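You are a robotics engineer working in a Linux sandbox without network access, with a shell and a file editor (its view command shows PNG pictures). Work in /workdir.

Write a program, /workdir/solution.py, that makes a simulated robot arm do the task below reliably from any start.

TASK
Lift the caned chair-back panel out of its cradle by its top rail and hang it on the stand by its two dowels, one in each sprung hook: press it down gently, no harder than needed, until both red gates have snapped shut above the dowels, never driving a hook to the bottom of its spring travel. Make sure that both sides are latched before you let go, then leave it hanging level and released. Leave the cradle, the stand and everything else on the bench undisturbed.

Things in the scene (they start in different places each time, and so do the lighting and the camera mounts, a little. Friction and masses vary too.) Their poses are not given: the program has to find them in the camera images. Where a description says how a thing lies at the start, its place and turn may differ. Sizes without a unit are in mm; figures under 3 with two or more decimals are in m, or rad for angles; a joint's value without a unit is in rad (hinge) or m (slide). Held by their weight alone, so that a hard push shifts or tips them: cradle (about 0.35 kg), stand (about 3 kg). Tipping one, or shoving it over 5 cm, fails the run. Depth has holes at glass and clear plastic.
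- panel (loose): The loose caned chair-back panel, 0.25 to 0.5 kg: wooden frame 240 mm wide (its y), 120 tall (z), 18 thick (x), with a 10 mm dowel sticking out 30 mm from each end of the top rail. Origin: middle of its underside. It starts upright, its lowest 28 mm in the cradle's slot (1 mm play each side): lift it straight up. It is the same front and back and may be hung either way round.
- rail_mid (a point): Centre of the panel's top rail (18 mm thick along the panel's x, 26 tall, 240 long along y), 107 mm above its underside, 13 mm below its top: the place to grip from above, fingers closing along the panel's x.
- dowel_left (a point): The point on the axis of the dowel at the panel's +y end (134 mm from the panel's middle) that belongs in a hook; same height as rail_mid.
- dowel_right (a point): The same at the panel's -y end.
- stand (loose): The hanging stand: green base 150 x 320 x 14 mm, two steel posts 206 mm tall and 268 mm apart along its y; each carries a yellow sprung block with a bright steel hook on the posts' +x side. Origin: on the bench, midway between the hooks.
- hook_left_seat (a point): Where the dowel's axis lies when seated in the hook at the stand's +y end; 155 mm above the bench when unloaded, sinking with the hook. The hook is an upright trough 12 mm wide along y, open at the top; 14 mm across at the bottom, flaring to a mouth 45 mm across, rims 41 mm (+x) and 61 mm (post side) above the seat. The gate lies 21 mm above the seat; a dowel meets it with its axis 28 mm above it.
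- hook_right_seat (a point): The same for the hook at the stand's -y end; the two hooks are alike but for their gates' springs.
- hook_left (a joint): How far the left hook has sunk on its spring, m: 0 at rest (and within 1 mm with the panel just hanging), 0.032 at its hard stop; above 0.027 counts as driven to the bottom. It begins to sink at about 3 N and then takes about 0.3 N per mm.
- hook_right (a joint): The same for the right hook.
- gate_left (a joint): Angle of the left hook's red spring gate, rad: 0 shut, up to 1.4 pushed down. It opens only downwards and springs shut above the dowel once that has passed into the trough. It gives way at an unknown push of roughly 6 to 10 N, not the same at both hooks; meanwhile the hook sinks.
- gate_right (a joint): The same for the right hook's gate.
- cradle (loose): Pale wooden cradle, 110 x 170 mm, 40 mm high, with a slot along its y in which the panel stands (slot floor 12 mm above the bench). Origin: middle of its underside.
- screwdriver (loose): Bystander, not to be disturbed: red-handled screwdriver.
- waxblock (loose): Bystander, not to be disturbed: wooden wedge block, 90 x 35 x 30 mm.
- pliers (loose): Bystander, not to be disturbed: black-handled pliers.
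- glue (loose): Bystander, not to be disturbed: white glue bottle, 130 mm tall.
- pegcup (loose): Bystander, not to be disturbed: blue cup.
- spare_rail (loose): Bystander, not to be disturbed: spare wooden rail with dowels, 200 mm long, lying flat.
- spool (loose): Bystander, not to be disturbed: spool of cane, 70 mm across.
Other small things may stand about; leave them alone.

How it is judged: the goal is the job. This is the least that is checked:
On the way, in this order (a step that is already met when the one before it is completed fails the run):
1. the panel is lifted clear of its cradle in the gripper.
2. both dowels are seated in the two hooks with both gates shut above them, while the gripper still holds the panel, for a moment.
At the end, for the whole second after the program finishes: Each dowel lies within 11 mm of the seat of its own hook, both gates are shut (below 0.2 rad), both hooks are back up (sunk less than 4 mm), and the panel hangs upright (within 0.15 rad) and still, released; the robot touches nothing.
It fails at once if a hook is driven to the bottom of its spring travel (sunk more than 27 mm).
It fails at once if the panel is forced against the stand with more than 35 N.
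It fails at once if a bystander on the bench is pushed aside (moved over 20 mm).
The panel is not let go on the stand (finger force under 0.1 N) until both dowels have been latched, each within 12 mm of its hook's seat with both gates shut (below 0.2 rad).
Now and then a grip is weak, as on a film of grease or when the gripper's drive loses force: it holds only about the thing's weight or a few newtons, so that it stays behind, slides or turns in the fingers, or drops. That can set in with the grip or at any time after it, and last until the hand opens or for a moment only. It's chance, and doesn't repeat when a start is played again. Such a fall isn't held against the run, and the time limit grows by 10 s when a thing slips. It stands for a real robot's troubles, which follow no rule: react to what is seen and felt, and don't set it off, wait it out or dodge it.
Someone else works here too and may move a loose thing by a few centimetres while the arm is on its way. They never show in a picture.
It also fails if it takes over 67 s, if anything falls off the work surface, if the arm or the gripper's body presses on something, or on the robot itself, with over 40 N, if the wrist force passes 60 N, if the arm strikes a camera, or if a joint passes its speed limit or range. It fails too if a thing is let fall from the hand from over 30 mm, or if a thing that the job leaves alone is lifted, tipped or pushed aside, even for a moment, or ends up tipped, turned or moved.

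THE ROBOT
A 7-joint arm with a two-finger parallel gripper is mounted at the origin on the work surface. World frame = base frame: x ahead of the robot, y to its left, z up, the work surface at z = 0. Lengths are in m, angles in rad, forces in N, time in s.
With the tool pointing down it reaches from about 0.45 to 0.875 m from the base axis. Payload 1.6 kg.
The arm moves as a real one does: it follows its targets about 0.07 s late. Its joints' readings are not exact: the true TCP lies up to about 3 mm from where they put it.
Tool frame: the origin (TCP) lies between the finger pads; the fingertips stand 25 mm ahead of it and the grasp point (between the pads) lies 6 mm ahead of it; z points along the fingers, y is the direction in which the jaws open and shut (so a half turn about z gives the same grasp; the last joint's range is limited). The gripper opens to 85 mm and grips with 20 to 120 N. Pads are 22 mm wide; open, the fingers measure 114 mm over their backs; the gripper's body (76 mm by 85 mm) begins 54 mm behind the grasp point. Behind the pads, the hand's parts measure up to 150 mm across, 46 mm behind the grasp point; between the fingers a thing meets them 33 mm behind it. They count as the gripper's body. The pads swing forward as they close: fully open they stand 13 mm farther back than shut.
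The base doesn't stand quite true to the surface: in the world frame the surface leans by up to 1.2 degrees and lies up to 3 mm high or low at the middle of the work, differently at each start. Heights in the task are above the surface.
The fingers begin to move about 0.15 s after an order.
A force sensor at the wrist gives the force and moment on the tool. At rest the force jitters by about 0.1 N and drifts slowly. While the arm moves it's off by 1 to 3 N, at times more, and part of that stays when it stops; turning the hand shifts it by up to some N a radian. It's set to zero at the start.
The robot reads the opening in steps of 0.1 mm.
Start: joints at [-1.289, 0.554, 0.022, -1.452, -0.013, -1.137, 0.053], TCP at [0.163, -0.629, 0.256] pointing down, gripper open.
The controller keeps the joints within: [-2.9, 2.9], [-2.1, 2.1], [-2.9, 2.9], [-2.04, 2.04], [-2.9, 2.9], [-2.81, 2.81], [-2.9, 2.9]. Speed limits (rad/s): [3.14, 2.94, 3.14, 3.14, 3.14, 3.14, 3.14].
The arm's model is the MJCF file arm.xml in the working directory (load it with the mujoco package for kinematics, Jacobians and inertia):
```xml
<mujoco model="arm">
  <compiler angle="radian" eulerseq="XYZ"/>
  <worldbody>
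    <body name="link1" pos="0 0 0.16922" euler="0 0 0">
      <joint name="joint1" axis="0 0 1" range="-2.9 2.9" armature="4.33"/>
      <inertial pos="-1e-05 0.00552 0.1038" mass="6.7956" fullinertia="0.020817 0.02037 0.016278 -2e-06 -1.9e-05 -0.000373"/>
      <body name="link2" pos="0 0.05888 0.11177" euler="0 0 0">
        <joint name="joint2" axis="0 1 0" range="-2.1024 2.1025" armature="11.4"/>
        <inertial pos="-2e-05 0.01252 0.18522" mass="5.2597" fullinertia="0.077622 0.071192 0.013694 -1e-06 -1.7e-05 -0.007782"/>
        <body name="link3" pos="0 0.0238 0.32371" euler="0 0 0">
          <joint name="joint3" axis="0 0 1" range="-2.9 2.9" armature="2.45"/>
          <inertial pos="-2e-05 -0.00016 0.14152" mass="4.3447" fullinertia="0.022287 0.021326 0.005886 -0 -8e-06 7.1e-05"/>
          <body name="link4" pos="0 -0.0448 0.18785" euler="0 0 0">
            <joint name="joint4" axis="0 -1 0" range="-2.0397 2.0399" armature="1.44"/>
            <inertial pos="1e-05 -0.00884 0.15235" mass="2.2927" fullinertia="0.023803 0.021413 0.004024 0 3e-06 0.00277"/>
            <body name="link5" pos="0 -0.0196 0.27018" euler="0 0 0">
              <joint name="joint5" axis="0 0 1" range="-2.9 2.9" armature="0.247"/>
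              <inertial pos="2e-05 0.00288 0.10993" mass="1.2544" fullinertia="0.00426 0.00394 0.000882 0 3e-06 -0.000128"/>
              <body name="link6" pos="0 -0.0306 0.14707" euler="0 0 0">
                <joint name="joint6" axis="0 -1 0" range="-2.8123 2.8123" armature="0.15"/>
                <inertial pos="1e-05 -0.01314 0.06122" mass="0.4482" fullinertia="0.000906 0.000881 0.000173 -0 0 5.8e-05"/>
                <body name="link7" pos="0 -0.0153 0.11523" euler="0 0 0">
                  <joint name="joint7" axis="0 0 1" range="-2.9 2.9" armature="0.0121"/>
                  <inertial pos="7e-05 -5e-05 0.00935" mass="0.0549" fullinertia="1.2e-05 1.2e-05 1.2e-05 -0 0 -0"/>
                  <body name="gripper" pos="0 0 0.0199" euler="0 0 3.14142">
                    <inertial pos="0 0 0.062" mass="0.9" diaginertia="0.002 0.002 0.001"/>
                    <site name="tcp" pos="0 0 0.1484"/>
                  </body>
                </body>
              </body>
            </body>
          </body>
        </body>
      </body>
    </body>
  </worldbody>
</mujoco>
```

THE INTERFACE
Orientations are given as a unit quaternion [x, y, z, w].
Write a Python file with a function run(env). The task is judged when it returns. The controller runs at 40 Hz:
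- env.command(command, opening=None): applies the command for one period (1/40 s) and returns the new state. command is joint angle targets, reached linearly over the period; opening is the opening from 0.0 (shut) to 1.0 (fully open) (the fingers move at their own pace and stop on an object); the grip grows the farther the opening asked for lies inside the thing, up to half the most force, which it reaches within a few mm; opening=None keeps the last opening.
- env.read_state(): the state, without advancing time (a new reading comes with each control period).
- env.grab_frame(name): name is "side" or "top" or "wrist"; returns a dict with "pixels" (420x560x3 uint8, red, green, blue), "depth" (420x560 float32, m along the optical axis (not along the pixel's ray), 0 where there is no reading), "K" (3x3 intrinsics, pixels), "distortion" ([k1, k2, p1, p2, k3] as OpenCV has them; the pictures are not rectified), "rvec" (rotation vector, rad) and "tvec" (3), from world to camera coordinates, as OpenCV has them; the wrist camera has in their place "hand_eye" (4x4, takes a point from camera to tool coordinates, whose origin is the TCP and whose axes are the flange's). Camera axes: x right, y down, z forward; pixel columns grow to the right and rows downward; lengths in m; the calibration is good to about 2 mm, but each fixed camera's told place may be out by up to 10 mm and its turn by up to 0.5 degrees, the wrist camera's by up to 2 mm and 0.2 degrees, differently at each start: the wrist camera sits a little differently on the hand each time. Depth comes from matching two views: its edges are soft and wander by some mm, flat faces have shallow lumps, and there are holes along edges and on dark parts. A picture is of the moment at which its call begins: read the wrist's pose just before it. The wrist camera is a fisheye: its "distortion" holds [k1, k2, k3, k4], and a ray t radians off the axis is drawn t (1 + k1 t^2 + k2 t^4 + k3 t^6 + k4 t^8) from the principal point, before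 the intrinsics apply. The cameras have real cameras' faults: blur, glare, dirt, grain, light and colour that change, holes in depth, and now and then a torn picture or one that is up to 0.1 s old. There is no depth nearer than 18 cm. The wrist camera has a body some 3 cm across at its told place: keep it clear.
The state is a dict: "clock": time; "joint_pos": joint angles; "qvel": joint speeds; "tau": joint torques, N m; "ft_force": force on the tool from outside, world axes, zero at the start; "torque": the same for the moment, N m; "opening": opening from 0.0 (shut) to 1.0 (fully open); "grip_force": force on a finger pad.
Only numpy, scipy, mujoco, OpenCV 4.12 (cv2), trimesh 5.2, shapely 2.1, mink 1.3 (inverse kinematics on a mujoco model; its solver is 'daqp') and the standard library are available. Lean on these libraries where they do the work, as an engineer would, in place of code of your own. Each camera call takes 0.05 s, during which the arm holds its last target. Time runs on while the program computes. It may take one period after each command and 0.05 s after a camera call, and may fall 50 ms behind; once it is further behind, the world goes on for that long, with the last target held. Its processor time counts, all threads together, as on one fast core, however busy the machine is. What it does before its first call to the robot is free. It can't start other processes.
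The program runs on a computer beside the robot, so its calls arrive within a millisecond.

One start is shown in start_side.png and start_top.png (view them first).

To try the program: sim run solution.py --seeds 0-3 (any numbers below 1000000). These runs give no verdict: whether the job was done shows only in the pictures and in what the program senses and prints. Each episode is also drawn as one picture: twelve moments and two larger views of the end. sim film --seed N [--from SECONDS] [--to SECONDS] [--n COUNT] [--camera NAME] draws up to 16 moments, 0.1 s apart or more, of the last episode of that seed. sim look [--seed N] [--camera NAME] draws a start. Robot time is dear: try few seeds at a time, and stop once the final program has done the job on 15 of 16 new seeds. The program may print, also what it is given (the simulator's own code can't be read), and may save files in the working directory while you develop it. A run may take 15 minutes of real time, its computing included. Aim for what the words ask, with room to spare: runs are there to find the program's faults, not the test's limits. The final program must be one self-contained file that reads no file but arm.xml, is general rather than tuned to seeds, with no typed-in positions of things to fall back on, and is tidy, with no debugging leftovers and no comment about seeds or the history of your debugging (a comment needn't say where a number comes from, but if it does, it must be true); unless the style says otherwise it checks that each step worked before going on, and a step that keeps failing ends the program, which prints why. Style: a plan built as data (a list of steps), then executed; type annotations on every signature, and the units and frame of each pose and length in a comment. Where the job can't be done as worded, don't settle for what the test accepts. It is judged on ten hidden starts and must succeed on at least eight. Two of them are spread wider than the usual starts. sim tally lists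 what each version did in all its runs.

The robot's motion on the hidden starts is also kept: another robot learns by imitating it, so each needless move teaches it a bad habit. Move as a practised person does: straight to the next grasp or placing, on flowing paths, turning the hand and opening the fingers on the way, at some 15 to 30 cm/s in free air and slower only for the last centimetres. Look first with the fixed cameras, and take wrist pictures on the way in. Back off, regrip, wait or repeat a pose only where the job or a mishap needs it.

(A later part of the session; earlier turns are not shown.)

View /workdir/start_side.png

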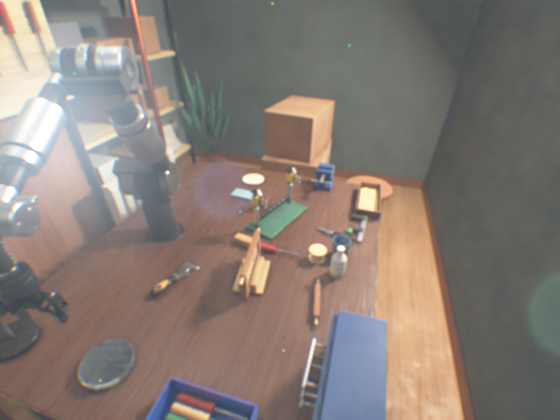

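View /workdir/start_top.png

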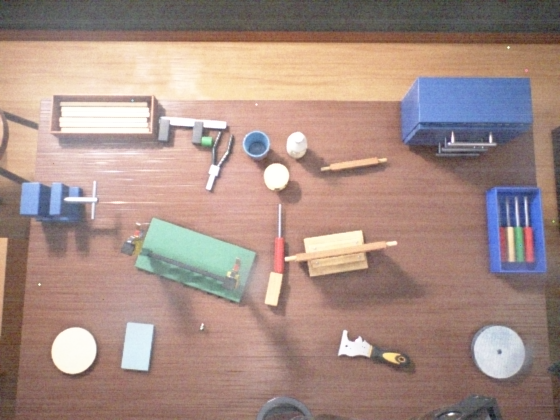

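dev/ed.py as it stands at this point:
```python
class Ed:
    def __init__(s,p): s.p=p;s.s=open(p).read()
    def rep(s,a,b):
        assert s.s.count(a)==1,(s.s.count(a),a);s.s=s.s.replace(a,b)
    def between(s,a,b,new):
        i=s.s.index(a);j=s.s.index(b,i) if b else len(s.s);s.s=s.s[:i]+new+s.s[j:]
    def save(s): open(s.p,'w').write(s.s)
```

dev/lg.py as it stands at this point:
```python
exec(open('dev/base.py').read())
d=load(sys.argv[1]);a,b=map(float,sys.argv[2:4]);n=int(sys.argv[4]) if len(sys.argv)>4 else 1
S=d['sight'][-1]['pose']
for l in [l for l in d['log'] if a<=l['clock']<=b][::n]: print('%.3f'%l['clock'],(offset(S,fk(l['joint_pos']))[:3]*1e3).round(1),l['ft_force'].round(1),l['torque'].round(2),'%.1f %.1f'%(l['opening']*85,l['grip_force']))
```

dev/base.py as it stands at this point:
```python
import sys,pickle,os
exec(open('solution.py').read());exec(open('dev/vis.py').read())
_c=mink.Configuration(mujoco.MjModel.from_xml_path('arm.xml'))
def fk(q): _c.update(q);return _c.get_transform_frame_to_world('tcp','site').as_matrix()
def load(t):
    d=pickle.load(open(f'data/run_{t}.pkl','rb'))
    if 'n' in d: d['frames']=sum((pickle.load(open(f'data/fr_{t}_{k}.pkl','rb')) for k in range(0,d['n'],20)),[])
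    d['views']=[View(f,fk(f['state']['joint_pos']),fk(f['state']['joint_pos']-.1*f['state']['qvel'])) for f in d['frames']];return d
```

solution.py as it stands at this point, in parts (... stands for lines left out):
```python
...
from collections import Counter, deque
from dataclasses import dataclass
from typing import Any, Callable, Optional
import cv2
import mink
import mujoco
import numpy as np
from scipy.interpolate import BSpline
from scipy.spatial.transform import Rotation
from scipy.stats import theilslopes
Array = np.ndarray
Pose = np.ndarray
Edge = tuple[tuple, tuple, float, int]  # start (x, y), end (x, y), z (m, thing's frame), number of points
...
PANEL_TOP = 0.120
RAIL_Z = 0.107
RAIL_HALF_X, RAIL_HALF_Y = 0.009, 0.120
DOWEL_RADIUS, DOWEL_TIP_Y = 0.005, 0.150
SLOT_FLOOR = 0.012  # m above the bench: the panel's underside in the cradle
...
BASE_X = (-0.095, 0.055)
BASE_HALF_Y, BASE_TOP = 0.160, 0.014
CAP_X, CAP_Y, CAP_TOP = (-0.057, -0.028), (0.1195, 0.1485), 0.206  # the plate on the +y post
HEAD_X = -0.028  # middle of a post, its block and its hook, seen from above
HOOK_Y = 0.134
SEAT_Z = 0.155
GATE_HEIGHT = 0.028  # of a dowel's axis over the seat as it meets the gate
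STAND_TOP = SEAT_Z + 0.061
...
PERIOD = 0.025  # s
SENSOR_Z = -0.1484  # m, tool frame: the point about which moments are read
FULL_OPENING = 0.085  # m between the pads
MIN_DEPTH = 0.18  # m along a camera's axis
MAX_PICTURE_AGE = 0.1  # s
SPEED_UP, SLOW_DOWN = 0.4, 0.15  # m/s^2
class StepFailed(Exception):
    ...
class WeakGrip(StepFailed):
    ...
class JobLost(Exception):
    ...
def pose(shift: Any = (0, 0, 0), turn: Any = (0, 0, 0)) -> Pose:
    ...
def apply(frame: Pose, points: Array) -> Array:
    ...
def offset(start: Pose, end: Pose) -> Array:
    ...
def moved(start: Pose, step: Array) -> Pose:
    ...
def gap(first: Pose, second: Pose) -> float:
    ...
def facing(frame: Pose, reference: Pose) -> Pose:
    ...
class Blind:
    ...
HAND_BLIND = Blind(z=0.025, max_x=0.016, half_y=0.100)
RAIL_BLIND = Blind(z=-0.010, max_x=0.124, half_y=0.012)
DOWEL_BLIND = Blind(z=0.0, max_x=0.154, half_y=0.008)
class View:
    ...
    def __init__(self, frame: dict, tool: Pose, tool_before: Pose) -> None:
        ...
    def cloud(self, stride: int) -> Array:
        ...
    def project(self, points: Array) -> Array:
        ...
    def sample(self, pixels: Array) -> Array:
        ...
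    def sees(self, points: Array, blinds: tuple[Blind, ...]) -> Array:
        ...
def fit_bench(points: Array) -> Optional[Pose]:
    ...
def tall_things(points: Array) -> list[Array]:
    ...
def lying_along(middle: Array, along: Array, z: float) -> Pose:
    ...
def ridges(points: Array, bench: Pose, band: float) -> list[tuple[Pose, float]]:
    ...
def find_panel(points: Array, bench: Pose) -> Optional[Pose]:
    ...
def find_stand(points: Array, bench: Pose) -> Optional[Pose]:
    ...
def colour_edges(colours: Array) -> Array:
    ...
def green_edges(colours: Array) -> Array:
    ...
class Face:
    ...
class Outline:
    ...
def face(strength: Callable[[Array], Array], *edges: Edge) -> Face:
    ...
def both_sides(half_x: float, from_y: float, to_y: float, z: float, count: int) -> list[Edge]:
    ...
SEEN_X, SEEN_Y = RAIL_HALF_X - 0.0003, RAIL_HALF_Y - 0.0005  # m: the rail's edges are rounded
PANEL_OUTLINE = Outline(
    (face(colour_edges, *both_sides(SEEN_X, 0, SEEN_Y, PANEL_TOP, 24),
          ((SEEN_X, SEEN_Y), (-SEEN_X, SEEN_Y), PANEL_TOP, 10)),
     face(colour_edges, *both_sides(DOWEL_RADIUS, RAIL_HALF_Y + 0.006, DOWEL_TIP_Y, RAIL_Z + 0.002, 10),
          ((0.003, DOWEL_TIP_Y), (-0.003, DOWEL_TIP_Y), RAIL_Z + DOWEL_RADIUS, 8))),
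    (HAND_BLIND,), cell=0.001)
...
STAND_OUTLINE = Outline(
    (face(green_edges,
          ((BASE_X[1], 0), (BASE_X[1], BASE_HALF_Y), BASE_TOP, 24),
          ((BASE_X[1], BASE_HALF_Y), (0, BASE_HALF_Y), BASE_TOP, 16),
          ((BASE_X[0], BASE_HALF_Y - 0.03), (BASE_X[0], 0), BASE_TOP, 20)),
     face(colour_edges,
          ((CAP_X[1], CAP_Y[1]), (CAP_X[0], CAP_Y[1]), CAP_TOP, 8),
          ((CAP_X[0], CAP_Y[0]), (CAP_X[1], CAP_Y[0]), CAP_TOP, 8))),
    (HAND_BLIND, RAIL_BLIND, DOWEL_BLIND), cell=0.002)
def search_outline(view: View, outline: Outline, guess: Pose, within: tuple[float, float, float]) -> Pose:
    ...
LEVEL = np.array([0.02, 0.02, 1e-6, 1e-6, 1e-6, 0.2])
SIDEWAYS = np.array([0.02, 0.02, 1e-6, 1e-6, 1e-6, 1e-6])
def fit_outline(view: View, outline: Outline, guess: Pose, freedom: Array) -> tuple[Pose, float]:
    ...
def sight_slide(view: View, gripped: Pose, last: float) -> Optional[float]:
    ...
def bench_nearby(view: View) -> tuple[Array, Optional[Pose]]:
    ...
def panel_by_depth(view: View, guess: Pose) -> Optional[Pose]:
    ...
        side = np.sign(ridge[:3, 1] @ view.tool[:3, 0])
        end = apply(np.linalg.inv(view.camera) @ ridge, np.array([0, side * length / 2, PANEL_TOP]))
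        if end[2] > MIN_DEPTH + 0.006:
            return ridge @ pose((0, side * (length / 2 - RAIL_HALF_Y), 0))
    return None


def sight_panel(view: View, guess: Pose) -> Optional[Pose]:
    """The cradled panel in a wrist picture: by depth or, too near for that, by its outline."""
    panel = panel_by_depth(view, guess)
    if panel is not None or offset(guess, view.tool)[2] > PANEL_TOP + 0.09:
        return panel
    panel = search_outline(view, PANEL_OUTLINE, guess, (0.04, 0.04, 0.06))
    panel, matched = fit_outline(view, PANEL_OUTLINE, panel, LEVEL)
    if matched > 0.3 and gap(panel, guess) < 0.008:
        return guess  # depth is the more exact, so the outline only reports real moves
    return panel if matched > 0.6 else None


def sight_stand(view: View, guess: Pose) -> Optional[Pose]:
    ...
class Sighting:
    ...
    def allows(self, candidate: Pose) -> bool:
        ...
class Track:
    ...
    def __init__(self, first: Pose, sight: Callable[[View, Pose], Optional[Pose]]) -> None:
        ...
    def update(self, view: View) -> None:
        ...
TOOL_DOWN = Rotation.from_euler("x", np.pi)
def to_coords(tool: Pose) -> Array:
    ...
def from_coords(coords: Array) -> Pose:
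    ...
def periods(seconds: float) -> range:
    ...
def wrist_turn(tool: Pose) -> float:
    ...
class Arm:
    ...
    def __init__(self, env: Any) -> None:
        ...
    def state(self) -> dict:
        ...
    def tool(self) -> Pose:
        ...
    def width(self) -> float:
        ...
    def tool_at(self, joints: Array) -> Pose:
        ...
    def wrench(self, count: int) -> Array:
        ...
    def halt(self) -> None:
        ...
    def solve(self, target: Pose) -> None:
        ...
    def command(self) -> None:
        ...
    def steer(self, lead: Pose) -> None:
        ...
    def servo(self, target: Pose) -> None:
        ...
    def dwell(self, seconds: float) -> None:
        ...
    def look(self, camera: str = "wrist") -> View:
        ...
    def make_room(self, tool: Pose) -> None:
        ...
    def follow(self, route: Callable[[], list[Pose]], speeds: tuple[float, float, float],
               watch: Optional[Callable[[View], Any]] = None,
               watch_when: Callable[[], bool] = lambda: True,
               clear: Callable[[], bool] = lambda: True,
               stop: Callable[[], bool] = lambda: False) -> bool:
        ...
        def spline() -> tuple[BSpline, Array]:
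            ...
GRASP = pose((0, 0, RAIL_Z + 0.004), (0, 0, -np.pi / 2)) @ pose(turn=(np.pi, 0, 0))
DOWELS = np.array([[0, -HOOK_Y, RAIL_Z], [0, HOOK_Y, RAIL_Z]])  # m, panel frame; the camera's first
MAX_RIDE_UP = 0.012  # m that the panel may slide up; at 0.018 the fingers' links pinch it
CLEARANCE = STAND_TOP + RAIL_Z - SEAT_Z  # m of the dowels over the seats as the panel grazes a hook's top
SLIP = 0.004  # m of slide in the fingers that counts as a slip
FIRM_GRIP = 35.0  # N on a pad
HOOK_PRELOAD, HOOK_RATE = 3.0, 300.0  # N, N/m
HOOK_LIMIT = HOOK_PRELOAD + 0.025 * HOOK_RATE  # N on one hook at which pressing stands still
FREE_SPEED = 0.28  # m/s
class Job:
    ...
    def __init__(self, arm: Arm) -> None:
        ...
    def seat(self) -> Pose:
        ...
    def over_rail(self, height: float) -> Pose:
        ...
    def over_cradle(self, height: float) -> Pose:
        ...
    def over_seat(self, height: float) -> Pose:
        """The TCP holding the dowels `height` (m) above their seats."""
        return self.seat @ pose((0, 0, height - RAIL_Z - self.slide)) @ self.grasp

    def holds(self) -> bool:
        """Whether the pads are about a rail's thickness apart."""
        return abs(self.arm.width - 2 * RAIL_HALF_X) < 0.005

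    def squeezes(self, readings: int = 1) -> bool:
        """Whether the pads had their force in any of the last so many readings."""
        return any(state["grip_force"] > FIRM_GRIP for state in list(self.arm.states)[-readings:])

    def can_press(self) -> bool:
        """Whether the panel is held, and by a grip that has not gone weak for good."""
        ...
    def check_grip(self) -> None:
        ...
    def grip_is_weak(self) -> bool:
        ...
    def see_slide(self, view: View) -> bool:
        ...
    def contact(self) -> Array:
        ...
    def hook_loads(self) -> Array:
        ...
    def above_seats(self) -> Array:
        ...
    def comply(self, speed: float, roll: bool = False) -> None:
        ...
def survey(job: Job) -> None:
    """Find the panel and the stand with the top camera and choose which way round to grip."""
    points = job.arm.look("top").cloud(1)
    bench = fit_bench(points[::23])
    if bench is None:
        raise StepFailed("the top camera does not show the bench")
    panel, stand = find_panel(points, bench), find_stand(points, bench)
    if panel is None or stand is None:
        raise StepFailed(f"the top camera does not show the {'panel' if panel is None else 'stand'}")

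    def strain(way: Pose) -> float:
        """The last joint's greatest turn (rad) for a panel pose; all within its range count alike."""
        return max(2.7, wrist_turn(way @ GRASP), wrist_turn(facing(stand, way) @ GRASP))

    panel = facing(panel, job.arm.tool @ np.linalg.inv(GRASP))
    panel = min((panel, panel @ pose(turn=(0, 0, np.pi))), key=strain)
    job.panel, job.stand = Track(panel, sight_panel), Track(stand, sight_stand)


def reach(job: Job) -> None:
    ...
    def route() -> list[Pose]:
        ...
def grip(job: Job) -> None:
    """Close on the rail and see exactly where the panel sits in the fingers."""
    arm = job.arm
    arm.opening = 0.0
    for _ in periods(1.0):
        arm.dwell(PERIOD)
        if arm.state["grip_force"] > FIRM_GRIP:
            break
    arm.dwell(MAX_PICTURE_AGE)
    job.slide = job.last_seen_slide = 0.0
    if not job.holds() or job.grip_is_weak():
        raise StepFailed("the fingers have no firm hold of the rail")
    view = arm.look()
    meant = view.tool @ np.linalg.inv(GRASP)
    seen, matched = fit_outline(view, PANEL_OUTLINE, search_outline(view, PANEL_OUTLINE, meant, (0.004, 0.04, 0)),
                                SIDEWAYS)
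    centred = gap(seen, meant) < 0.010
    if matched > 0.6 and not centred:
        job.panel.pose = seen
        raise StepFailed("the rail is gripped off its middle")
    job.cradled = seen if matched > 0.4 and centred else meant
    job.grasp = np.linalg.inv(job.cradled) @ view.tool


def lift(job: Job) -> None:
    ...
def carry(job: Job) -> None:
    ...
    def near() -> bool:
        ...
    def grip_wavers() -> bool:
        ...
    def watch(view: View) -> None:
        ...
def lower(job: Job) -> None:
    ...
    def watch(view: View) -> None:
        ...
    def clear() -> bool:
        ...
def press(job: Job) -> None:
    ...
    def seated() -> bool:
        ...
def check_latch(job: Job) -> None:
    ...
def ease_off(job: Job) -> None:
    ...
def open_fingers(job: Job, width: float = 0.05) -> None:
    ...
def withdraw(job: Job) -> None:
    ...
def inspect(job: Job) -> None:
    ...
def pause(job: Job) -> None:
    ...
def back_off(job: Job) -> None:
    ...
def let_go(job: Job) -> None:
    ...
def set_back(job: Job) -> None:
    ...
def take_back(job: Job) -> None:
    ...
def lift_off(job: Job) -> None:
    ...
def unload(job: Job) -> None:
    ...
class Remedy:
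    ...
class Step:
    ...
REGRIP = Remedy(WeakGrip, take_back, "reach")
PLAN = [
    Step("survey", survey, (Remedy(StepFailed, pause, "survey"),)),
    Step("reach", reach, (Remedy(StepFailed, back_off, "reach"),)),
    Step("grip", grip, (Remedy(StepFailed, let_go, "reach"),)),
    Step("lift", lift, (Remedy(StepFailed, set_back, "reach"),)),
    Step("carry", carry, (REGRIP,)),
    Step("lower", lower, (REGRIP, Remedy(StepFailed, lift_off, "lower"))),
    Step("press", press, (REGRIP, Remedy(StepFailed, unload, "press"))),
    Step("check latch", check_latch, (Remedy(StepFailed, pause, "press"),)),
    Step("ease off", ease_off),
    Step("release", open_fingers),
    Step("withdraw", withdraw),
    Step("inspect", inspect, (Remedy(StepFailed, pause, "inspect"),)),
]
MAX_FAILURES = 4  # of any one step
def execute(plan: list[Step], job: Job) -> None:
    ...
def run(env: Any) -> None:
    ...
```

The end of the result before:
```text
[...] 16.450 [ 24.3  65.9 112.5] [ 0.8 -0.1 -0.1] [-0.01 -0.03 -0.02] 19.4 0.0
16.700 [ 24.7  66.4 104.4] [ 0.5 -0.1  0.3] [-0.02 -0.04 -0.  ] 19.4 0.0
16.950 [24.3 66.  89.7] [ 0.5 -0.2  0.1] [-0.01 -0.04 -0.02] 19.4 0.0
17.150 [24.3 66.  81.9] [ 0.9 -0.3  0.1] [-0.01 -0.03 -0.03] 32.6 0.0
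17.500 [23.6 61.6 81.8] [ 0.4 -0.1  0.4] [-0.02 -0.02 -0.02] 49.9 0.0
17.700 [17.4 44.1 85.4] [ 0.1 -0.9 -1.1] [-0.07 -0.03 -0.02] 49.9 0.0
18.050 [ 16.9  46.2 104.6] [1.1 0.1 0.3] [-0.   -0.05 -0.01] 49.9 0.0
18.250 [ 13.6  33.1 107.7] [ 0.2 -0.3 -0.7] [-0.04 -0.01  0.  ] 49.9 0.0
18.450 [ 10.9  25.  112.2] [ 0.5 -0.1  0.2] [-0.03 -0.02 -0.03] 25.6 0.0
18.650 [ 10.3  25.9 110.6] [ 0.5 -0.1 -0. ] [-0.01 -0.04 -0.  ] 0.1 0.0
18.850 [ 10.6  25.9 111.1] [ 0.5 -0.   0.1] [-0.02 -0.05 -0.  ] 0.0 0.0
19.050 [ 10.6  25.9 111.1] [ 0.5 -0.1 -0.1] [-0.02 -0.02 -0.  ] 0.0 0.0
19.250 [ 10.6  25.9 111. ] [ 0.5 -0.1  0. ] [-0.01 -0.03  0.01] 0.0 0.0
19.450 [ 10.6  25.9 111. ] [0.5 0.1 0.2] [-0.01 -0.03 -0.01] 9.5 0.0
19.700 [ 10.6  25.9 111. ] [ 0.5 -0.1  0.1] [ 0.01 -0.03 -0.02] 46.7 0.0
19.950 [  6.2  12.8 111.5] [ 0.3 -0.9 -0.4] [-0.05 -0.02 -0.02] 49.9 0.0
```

```bash
cd /workdir; cat > dev/t7.py <<'E'
src=open('dev/base.py').read().replace("open('solution.py').read()","open('solution.py').read().replace('return float(slides[best]) if match[best] > 1.6 * np.median(match) else None','return slides[best],match[best]/np.median(match),match[best]')");exec(src)
import glob
for f in glob.glob('data/run*'):
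    d=load(f[9:-4]);o=[]
    for s in d['sight']:
        v=d['views'][s['i']]
        if s['kind']=='sight_panel' and offset(s['guess'],v.tool)[2]<.21:
            T,q=fit_outline(v,PANEL_OUTLINE,search_outline(v,PANEL_OUTLINE,s['guess'],(.04,.04,.06)),LEVEL);r=sight_slide(v,T,0);o.append('%.2f/%.0f[%.0f %.1f %.2f]'%(q,gap(T,s['guess'])*1e3,r[0]*1e3,r[1],r[2]))
    print(f,*o[:12])
    if '01045' in f or '01477' in f:
        print('   slide',' '.join('%.0f(%.1f,%.2f)'%tuple(np.array(sight_slide(d['views'][i],d['views'][i].tool@np.linalg.inv(g),s))*[1e3,1,1]) for i,r,s,g in d['slide']))
        print([(round(l['o']*85,2),round(l['grip_force'])) for l in d['log'] if l['o'] and l['o']<.3][:22])
E
python dev/t7.py
```

View /workdir/pics/film_22_6.png

```text
data/run_0.01045.pkl 0.90/2[0 4.3 0.69] 0.90/3[0 4.8 0.71] 0.56/26[-0 1.8 0.43] 0.67/25[0 1.8 0.42] 0.67/1[-1 1.8 0.39] 0.61/16[-0 1.6 0.39] 0.65/23[1 1.6 0.41] 0.65/21[0 1.8 0.42] 0.61/20[-8 1.6 0.40] 0.59/3[-0 1.6 0.40] 0.56/11[1 1.4 0.34] 0.57/12[0 1.3 0.34]
   slide -0(4.5,0.79) -0(4.0,0.75) 1(3.2,0.69) 1(3.6,0.66) 1(3.3,0.65) 1(3.5,0.64) 1(3.8,0.64) 1(3.6,0.63) 1(3.4,0.66) 6(3.2,0.60) 14(3.5,0.66) 15(3.6,0.71) 14(3.5,0.67) -9(2.7,0.61) 11(1.4,0.31) 35(1.4,0.27) 27(1.3,0.26) 23(2.3,0.34) 21(2.2,0.32) 27(2.4,0.35) 31(2.3,0.33) 36(2.1,0.30)
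[(np.float64(17.34), 60), (np.float64(17.68), 60), (np.float64(18.02), 60), (np.float64(18.36), 60), (np.float64(18.7), 60), (np.float64(19.04), 60), (np.float64(19.38), 60), (np.float64(19.72), 22), (np.float64(19.96), 0), (np.float64(19.93), 0), (np.float64(19.91), 0), (np.float64(19.88), 0), (np.float64(19.86), 0), (np.float64(19.83), 0), (np.float64(19.8), 0), (np.float64(19.78), 0), (np.float64(19.75), 0), (np.float64(19.73), 0), (np.float64(19.7), 0), (np.float64(19.68), 0), (np.float64(19.65), 0), (np.float64(19.63), 0)]
data/run_0.00365.pkl
data/run_0.01428.pkl 0.78/2[0 3.1 0.74] 0.95/1[0 2.8 0.59]
data/run_0.00755.pkl 1.00/1[1 3.6 0.60] 0.92/1[0 3.8 0.64]
data/run_-0.01047.pkl 1.00/1[-0 4.8 0.65] 0.72/1[-1 4.3 0.55]
data/run_-0.01477.pkl 0.75/1[1 2.5 0.69] 0.87/1[0 2.4 0.67] 0.59/37[2 1.6 0.48] 0.67/36[0 1.5 0.47] 0.67/1[-0 1.7 0.50] 0.66/15[0 2.2 0.49] 0.56/1[-3 1.7 0.44] 0.63/31[1 1.8 0.50] 0.56/32[1 1.7 0.42] 0.50/34[-1 2.0 0.50] 0.49/25[3 1.7 0.45] 0.53/25[1 1.7 0.44]
   slide 0(3.1,0.78) 1(2.9,0.74) -0(2.6,0.73) 3(1.2,0.29) 1(1.1,0.29) 3(1.2,0.28) -2(1.2,0.29) -3(1.2,0.30)
[(np.float64(17.34), 59), (np.float64(17.68), 59), (np.float64(18.02), 59), (np.float64(18.36), 59), (np.float64(18.7), 59), (np.float64(19.04), 59), (np.float64(19.38), 59), (np.float64(19.72), 19), (np.float64(19.91), 0), (np.float64(19.89), 0), (np.float64(19.86), 0), (np.float64(19.84), 0), (np.float64(19.81), 0), (np.float64(19.78), 0), (np.float64(19.76), 0), (np.float64(19.73), 0), (np.float64(19.71), 0), (np.float64(19.68), 0), (np.float64(19.66), 0), (np.float64(19.63), 0), (np.float64(19.61), 0), (np.float64(19.58), 0)]
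data/run_0.03023.pkl 0.99/4[1 3.6 0.68] 0.85/3[0 4.8 0.67] 0.98/4[1 5.2 0.73]
```

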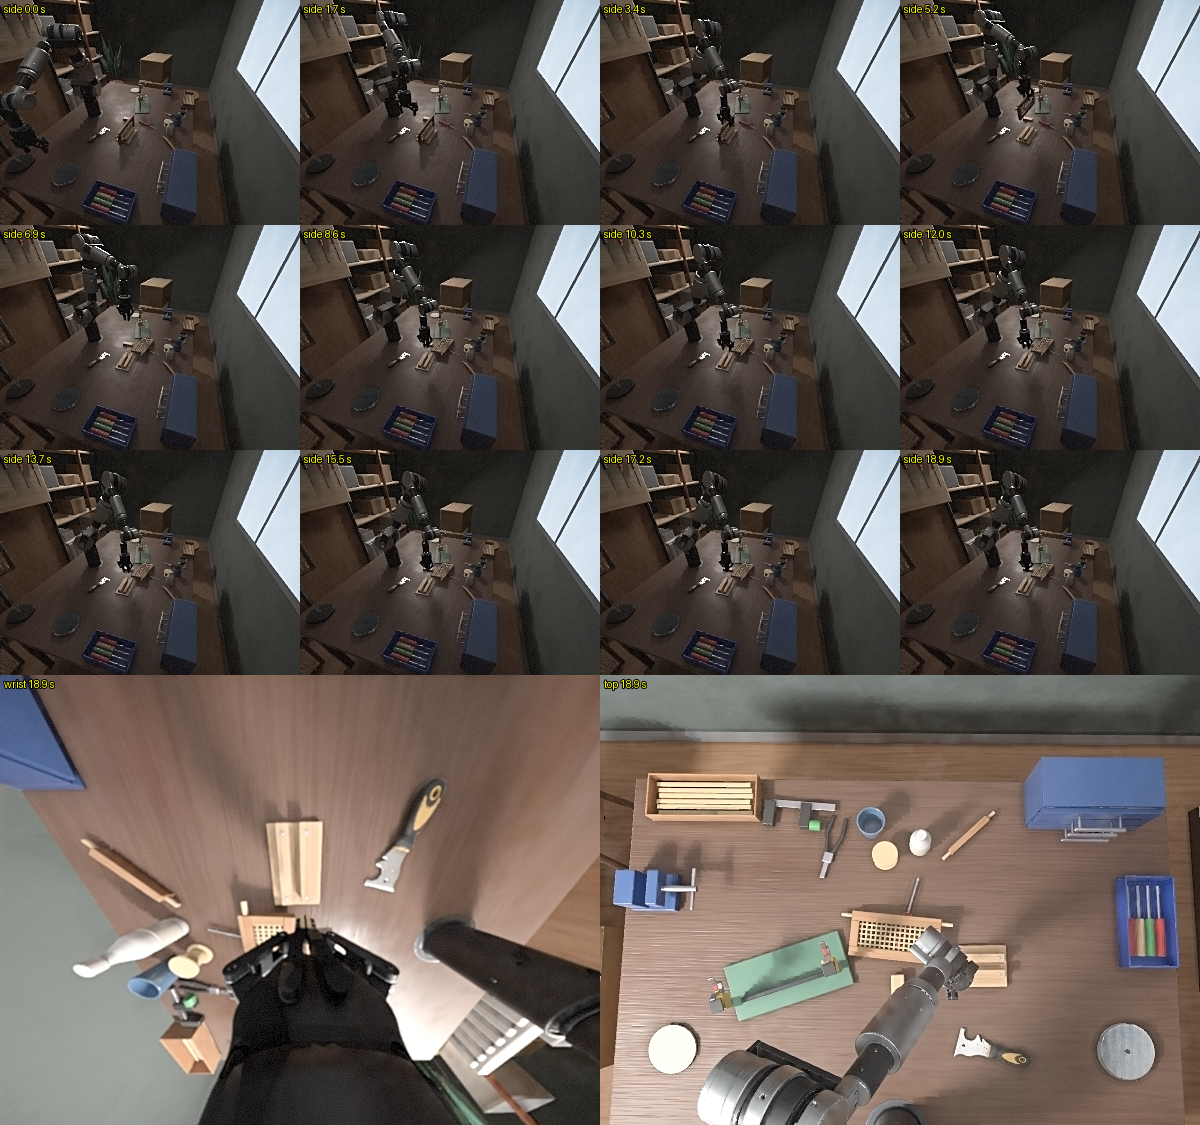

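```bash
cd /workdir; python - <<'E'
import sys;sys.path.insert(0,'dev')
from ed import Ed
e=Ed('solution.py')
e.rep("match[best] > 1.6 * np.median(match)","match[best] > max(0.42, 1.6 * np.median(match))")
e.rep("matched > 0.3 and gap","matched > 0.5 and gap")
e.rep("return panel if matched > 0.6","return panel if matched > 0.72")
e.rep("matched > 0.6 and not centred","matched > 0.72 and not centred")
e.between('        """Whether the pads are about a rail',"    def squeezes",'''        """Whether the pads bear on something as thick as the rail."""
        return (abs(self.arm.width - 2 * RAIL_HALF_X) < 0.005
                and any(state["grip_force"] > 0.5 for state in list(self.arm.states)[-6:]))

''')
e.save()
E
cat > dev/weak.py <<'E'
_over=False
def OVERRIDE(o):
    global _over
    when='press' if _E.frames[0]['tvec'][0]>0 else 'carry'
    t=[s[1]+.7 for s in STEPS if s[0]==when]
    if t and o: _over=True
    if o==0 and t and not _over and _E.last['clock']>t[0]: return 17.3/85
    return o
E
cat solution.py dev/wrap.py dev/weak.py > dev/try.py; sim run dev/try.py --seeds 5-6; python dev/lg.py 0.01045 9.5 20 8
```

```text
seed 5: ran (16.67 s)
  peaks (forces smoothed over 0.04 s; joint_speed as a share of its limit): {'wrist_N': 13.58, 'joint_speed': 0.24}
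  printed:
    'lift' failed at 5.2 s: the grip is too weak to lift the panel
    'lift' failed at 6.5 s: the grip is too weak to lift the panel
    Done: the panel hangs latched on the stand.
    tag 0.01045 grip 4.3 lift 5.0 reach 5.6 grip 5.8 lift 6.3 reach 6.8 grip 7.0 lift 7.5 carry 8.3 lower 10.4 press 11.7 check 13.5 ease  13.5 relea 13.8 withd 14.1 inspe 15.2
    peak [7.2 5.8] end h [-1.1  1.7] xyz/yaw [ 0.8  0.7 -1.1  3.3] inhand [-0.2  0. ] blind 0 slip False 3
seed 6: ran (20.4 s, 0.05 s of it while the program computed)
  peaks (forces smoothed over 0.04 s; joint_speed as a share of its limit): {'wrist_N': 16.17, 'joint_speed': 0.27}
  printed:
    'carry' failed at 6.0 s: the grip is too weak to press the panel home
    Done: the panel hangs latched on the stand.
    tag -0.01477 grip 3.1 lift 3.9 carry 4.7 reach 10.5 grip 10.7 lift 11.2 carry 12.0 lower 14.3 press 15.6 check 17.3 ease  17.3 relea 17.5 withd 17.8 inspe 18.9
    peak [7.  6.5] end h [-1.2  1.4] xyz/yaw [ 0.4 -1.  -1.2 -0.3] inhand [-0.2 -0. ] blind 0 slip False 0
seed 5 drawn, picture: /workdir/pics/film_24_5.png
seed 6 drawn, picture: /workdir/pics/film_24_6.png
2 run
9.500 [-170.5  142.7  369.3] [ 0.5 -0.5 -4.3] [-0.02 -0.04 -0.01] 17.2 58.6
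9.700 [-130.9  106.8  368.3] [ 1.1  0.2 -3.7] [-0.03 -0.04 -0.  ] 17.2 58.6
9.900 [-95.4  74.7 366. ] [ 0.6  0.6 -4. ] [-0.03 -0.07 -0.01] 17.2 58.6
10.150 [-57.9  40.8 361.2] [-0.2  0.8 -4.2] [0.08 0.06 0.  ] 17.2 58.6
10.400 [-16.1  11.8 357.8] [ 0.1  0.5 -4.2] [ 0.06 -0.01 -0.02] 17.2 58.7
10.650 [  0.1  -2.2 335.7] [ 0.4  0.  -2.9] [-0.04 -0.   -0.  ] 17.2 58.7
10.900 [ -0.4  -2.5 297.4] [-0.1  0.3 -6. ] [ 0.02 -0.02 -0.01] 17.2 58.7
11.100 [ -0.3  -1.8 266.3] [ 0.6  0.5 -4.3] [ 0.   -0.01 -0.01] 17.2 58.7
11.350 [ -0.2  -1.  232.3] [ 0.9  0.  -4.5] [-0.01 -0.04 -0.  ] 17.2 58.7
11.600 [ -0.   -0.2 208. ] [ 0.7  0.5 -4.3] [-0.02 -0.06 -0.01] 17.2 58.7
11.850 [ -0.    0.3 196. ] [ 0.8 -0.2 -4. ] [-0.02 -0.06 -0.01] 17.2 58.7
12.050 [  0.1   0.3 190.6] [ 0.9  0.1 -4.2] [-0.03 -0.06 -0.02] 17.2 58.7
12.250 [  0.1   0.3 185.1] [-1.   0.8  4.1] [ 0.09  0.33 -0.  ] 17.2 59.7
12.450 [  0.1   0.3 179.3] [-0.1  0.   6.5] [-0.03  0.16 -0.03] 17.2 60.1
12.650 [  0.7   0.3 173.8] [ 0.7 -0.3  8.2] [-0.13  0.05 -0.18] 17.4 43.8
12.850 [  1.5   0.3 168.3] [ 2.3 -0.8  8.4] [-0.29 -0.2   0.14] 17.5 37.3
13.150 [  1.7   0.2 161.8] [ 1.8 -1.6  5.7] [-0.56 -0.14  0.15] 17.5 37.0
13.450 [  1.1   0.7 157.5] [ 2.  -0.1  3.1] [ 0.14 -0.33 -0.03] 17.5 36.5
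13.700 [  0.9   0.7 157.1] [ 2.1 -0.8  2.6] [ 0.01 -0.34 -0.05] 17.5 36.5
13.900 [  0.7   0.9 159. ] [ 1.  -0.5 -0.9] [ 0.32 -0.26 -0.05] 17.5 36.1
14.100 [  1.2   0.8 160. ] [ 0.7 -0.   0.1] [-0.02 -0.04 -0.02] 38.1 0.0
14.300 [  1.    0.4 164.4] [ 1.   0.  -0.9] [-0.   -0.04 -0.01] 49.9 0.0
14.500 [  1.5   0.3 192.4] [ 0.8 -0.2 -0.1] [-0.02 -0.05 -0.01] 49.9 0.0
14.700 [  1.9   0.4 232.4] [0.8 0.3 0.1] [-0.01 -0.05 -0.01] 49.9 0.0
14.900 [  2.    0.4 268.3] [ 0.7 -0.6 -0.3] [-0.02 -0.04 -0.  ] 49.9 0.0
15.100 [  1.9   0.3 282.1] [ 0.8  0.1 -0.2] [-0.02 -0.05 -0.02] 49.9 0.0
```

```bash
cd /workdir; sed -i 's/17.3/17.8/' dev/weak.py; cat solution.py dev/wrap.py dev/weak.py > dev/try.py; sim run dev/try.py --seeds 5; python dev/lg.py 0.01045 9.7 19 10;  cat solution.py dev/wrap.py > dev/try.py; sim run dev/try.py --seeds 10-21 | grep -v -e drawn -e printed
```

```text
seed 5: ran (27.22 s)
  peaks (forces smoothed over 0.04 s; joint_speed as a share of its limit): {'wrist_N': 12.4, 'joint_speed': 0.24}
  printed:
    'press' failed at 10.2 s: the grip is too weak to press the panel home
    Done: the panel hangs latched on the stand.
    tag 0.01045 grip 4.3 lift 5.0 carry 5.8 lower 7.8 press 9.1 reach 17.6 grip 17.8 lift 18.3 carry 19.1 lower 21.1 press 22.4 check 24.1 ease  24.1 relea 24.4 withd 24.6 inspe 25.8
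    peak [7.2 5.9] end h [-1.4  0.2] xyz/yaw [-0.   0.4 -1.5  3.6] inhand [-0.6 -0. ] blind 0 slip False 0
seed 5 drawn, picture: /workdir/pics/film_25_5.png
1 run
9.700 [ -0.    0.2 184.9] [-0.8  1.3  3.8] [0.21 0.27 0.02] 17.2 59.7
9.950 [  0.1   0.2 178. ] [0.  0.8 6.8] [ 0.08  0.11 -0.03] 17.2 60.2
10.200 [  0.3   0.2 175.1] [1.  0.5 6.8] [ 0.05 -0.02 -0.1 ] 17.9 8.0
10.450 [  0.2   0.2 176.9] [ 1.8 -1.4  5.3] [-0.33 -0.21 -0.07] 17.9 7.7
10.700 [ -0.1   0.3 181.9] [ 1.1 -1.4  3.2] [-0.19 -0.15  0.02] 17.9 7.3
11.000 [ -0.4   0.5 186.4] [ 1.  -0.4 -1.4] [-0.   -0.12  0.05] 17.9 6.7
11.300 [ -0.7   0.8 201. ] [ 0.4  0.6 -5.1] [ 0.   -0.03 -0.01] 17.9 6.2
11.600 [ -0.1   0.5 244.5] [ 0.5  0.7 -4.2] [-0.01 -0.02 -0.01] 17.9 6.2
11.900 [ -0.1   0.4 289.2] [ 0.8 -0.7 -4.4] [-0.02 -0.05 -0.02] 17.9 6.3
12.200 [ -0.    0.4 333.5] [ 1.3 -0.3 -3.6] [-0.01 -0.06 -0.01] 17.9 6.3
12.500 [ -1.8   0.9 360.2] [ 0.9 -1.  -4.2] [-0.14 -0.05 -0.02] 17.9 6.3
12.750 [-27.4  22.8 361.6] [ 1.4 -0.2 -4.5] [-0.03 -0.06 -0.01] 17.9 6.2
13.000 [-64.6  55.5 362.4] [ 0.  -0.3 -4.6] [-0.01 -0.05 -0.03] 17.9 6.2
13.250 [-102.    88.   361.8] [ 0.5  0.7 -4.6] [-0.02 -0.05 -0.03] 17.9 6.2
13.500 [-139.4  120.4  360.9] [ 0.7 -0.1 -4.2] [-0.01 -0.04 -0.02] 17.9 6.2
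13.750 [-176.8  152.8  359.3] [ 1.2 -0.5 -4. ] [-0.01 -0.05 -0.02] 17.9 6.2
14.000 [-214.1  185.2  357. ] [ 0.8  0.1 -3.9] [-0.02 -0.03 -0.02] 17.9 6.2
14.250 [-251.4  217.5  353.2] [ 1.3 -0.  -4.7] [-0.02 -0.03 -0.02] 17.9 6.3
14.500 [-288.1  249.5  345.8] [ 0.3  0.1 -3.7] [ 0.01 -0.01 -0.01] 17.9 6.3
14.750 [-307.3  266.6  315.1] [ 0.4  1.1 -3.8] [ 0.06 -0.01 -0.02] 17.9 6.3
15.000 [-307.9  267.   265.5] [ 1.2  0.5 -4.5] [-0.02 -0.03 -0.01] 17.9 6.2
15.250 [-307.8  267.2  225.1] [-0.2 -0.1 -4.2] [ 0.01 -0.05 -0.02] 17.9 6.2
15.500 [-307.6  267.4  193.8] [ 0.1 -0.3 -4.7] [-0.02 -0.04 -0.02] 17.9 6.2
15.750 [-307.1  266.9  171.6] [ 0.3  0.2 -4.8] [-0.02 -0.04 -0.01] 17.9 6.2
16.000 [-307.1  266.7  162.8] [ 0.4 -0.1 -4.5] [-0.02 -0.03 -0.02] 17.9 6.2
16.300 [-307.   266.9  162.8] [ 0.7 -0.  -4.1] [-0.   -0.04 -0.02] 17.9 6.2
16.600 [-307.   267.   155.3] [ 0.7  0.2 -4.7] [-0.01 -0.04 -0.02] 17.9 6.3
16.900 [-307.1  266.8  144.5] [ 0.3 -0.1 -4.2] [ 0.    0.03 -0.02] 17.9 6.3
17.200 [-307.1  266.9  134. ] [ 0.3 -0.1 -4.2] [ 0.    0.08 -0.05] 17.9 6.3
17.500 [-306.8  267.   124.7] [ 0.4 -0.  -0.1] [-0.01 -0.03 -0.  ] 23.8 0.0
17.850 [-306.9  267.   123.9] [ 0.5 -0.2  0. ] [-0.02 -0.02 -0.02] 49.9 0.0
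18.100 [-307.1  266.9  123.2] [ 0.5 -0.  -0.2] [-0.02 -0.03 -0.02] 25.6 0.0
18.400 [-307.   267.   123.2] [-0.3  1.4 12.3] [ 0.27  0.17 -0.04] 17.2 60.2
18.700 [-308.2  265.2  132.2] [ 0.8  0.4 -5.5] [-0.02 -0.03  0.  ] 17.2 58.5
19.000 [-307.1  265.6  181.4] [ 0.2  0.3 -5.3] [-0.05  0.02  0.  ] 17.2 58.6
seed 10: ran (13.37 s, 0.05 s of it while the program computed)
  peaks (forces smoothed over 0.04 s; joint_speed as a share of its limit): {'wrist_N': 10.57, 'joint_speed': 0.24}
    Done: the panel hangs latched on the stand.
    tag -0.01777 grip 3.1 lift 3.9 carry 4.7 lower 6.9 press 8.5 check 10.3 ease  10.3 relea 10.5 withd 10.8 inspe 11.9
    peak [7.6 5.9] end h [-0.8 -1.5] xyz/yaw [ 0.4 -0.  -2.1  6.4] inhand [-0.4  1.6] blind 0 slip False 2
seed 11: ran (15.22 s, 0.05 s of it while the program computed)
  peaks (forces smoothed over 0.04 s; joint_speed as a share of its limit): {'wrist_N': 29.49, 'joint_speed': 0.23}
    'press' failed at 12.7 s: the grip is too weak to press the panel home
    Stopped: the weak grip can neither press the panel home nor lift it out of the hooks
    tag 0.02392 grip 4.9 lift 5.6 carry 6.4 lower 9.2 press 10.4
    peak [7.4 9. ] end h [-10.8   6.3] xyz/yaw [ 0.6  0.7 -2.2  5.1] inhand [1.9 0.4] blind 2 slip True 10
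seed 12: ran (13.35 s, 0.05 s of it while the program computed)
  peaks (forces smoothed over 0.04 s; joint_speed as a share of its limit): {'wrist_N': 8.99, 'joint_speed': 0.22}
    Done: the panel hangs latched on the stand.
    tag 0.00211 grip 3.0 lift 3.8 carry 4.6 lower 7.0 press 8.3 check 10.3 ease  10.3 relea 10.5 withd 10.7 inspe 11.9
    peak [7.9 5.7] end h [-2.6  2.1] xyz/yaw [ 0.2  0.5 -2.4  3.4] inhand [-1.1  0.4] blind 1 slip False 3
seed 13: ran (13.92 s, 0.05 s of it while the program computed)
  peaks (forces smoothed over 0.04 s; joint_speed as a share of its limit): {'wrist_N': 8.63, 'joint_speed': 0.19}; upsets: ['stand was moved 32 mm at 7.9 s']
    Done: the panel hangs latched on the stand.
    tag 0.02122 grip 3.3 lift 4.0 carry 4.8 lower 7.3 press 8.9 check 10.8 ease  10.8 relea 11.1 withd 11.3 inspe 12.5
    peak [8.1 5.6] end h [-1.8 -1.6] xyz/yaw [ 0.8  0.1 -2.3  4.5] inhand [-0.4 -0.3] blind 0 slip False 0
seed 14: ran (13.3 s, 0.05 s of it while the program computed)
  peaks (forces smoothed over 0.04 s; joint_speed as a share of its limit): {'wrist_N': 9.44, 'joint_speed': 0.21}
    Done: the panel hangs latched on the stand.
    tag -0.00936 grip 2.9 lift 3.6 carry 4.4 lower 7.0 press 8.2 check 10.2 ease  10.2 relea 10.4 withd 10.7 inspe 11.8
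    peak [7.5 5.8] end h [-1.6  1.5] xyz/yaw [-0.4 -0.3 -1.8  6.7] inhand [ 0.5 -0.3] blind 1 slip False 3
seed 15: ran (14.55 s)
  peaks (forces smoothed over 0.04 s; joint_speed as a share of its limit): {'wrist_N': 9.34, 'joint_speed': 0.26}
    Done: the panel hangs latched on the stand.
    tag 0.01629 grip 4.4 lift 5.1 carry 5.9 lower 8.2 press 9.5 check 11.4 ease  11.4 relea 11.7 withd 11.9 inspe 13.1
    peak [7.2 6.1] end h [-1.6 -0.8] xyz/yaw [ 0.1  0.5 -1.9  4.6] inhand [-1.1  2.1] blind 1 slip False 0
seed 16: ran (14.1 s)
  peaks (forces smoothed over 0.04 s; joint_speed as a share of its limit): {'wrist_N': 10.57, 'joint_speed': 0.29}; upsets: ['stand was moved 20 mm at 8.1 s']
    Done: the panel hangs latched on the stand.
    tag 0.02671 grip 4.0 lift 4.8 carry 5.6 lower 7.5 press 9.1 check 10.9 ease  10.9 relea 11.2 withd 11.5 inspe 12.7
    peak [7.4 5.9] end h [-0.1 -1.9] xyz/yaw [ 0.2 -0.1 -2.   4.1] inhand [-1.3  0.7] blind 0 slip False 0
seed 17: ran (13.1 s)
  peaks (forces smoothed over 0.04 s; joint_speed as a share of its limit): {'wrist_N': 8.86, 'joint_speed': 0.27}
    Done: the panel hangs latched on the stand.
    tag 0.02193 grip 2.8 lift 3.5 carry 4.3 lower 7.0 press 8.2 check 10.0 ease  10.0 relea 10.2 withd 10.5 inspe 11.7
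    peak [7.2 5.7] end h [-0.5 -0.6] xyz/yaw [ 0.2 -0.  -1.3  5.2] inhand [-1.3  0.7] blind 0 slip False 2
seed 18: ran (13.82 s)
  peaks (forces smoothed over 0.04 s; joint_speed as a share of its limit): {'wrist_N': 11.02, 'joint_speed': 0.21}; upsets: ['stand was moved 35 mm at 9.2 s']
    'press' failed at 12.4 s: the dowels do not come to bear on their seats
    'press' failed at 12.4 s: the dowels do not come to bear on their seats
    'press' failed at 12.4 s: the dowels do not come to bear on their seats
    'press' failed at 12.4 s: the dowels do not come to bear on their seats
    Stopped: 'press' cannot be made to work: the dowels do not come to bear on their seats
    tag 0.01177 grip 4.4 lift 5.1 carry 5.9 lower 8.2 press 9.9 press 12.4 press 12.4 press 12.4
    peak [0.7 0.9] end h [-12.2 -12.2] xyz/yaw [ -6.1   0.6 -12.2   1.9] inhand [-1.7  0.3] blind 0 slip False 0
seed 19: ran (14.35 s)
  peaks (forces smoothed over 0.04 s; joint_speed as a share of its limit): {'wrist_N': 8.11, 'joint_speed': 0.26}
    Done: the panel hangs latched on the stand.
    tag 0.00086 grip 4.3 lift 5.0 carry 5.8 lower 8.1 press 9.3 check 11.2 ease  11.2 relea 11.5 withd 11.7 inspe 12.9
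    peak [7.1 6. ] end h [-2.2 -0.7] xyz/yaw [ 1.1  0.3 -2.1 -0.2] inhand [-2.8  1.4] blind 1 slip False 2
seed 20: ran (15.0 s)
  peaks (forces smoothed over 0.04 s; joint_speed as a share of its limit): {'wrist_N': 9.68, 'joint_speed': 0.25}; upsets: ['stand was moved 26 mm at 8.9 s']
    Done: the panel hangs latched on the stand.
    tag -0.01919 grip 4.6 lift 5.3 carry 6.2 lower 8.4 press 10.0 check 11.9 ease  11.9 relea 12.1 withd 12.4 inspe 13.6
    peak [7.1 5.9] end h [-0.7 -2.2] xyz/yaw [ 0.3  0.4 -2.3  0.8] inhand [-3.1  0.1] blind 0 slip False 0
seed 21: ran (13.7 s)
  peaks (forces smoothed over 0.04 s; joint_speed as a share of its limit): {'wrist_N': 10.69, 'joint_speed': 0.24}
    Done: the panel hangs latched on the stand.
    tag 0.00798 grip 3.3 lift 4.0 carry 4.8 lower 7.0 press 8.6 check 10.5 ease  10.5 relea 10.8 withd 11.1 inspe 12.2
    peak [8.  5.8] end h [-1.4 -1. ] xyz/yaw [-0.2 -0.6 -1.7  2.4] inhand [-0.1  0. ] blind 0 slip False 0
12 run
```

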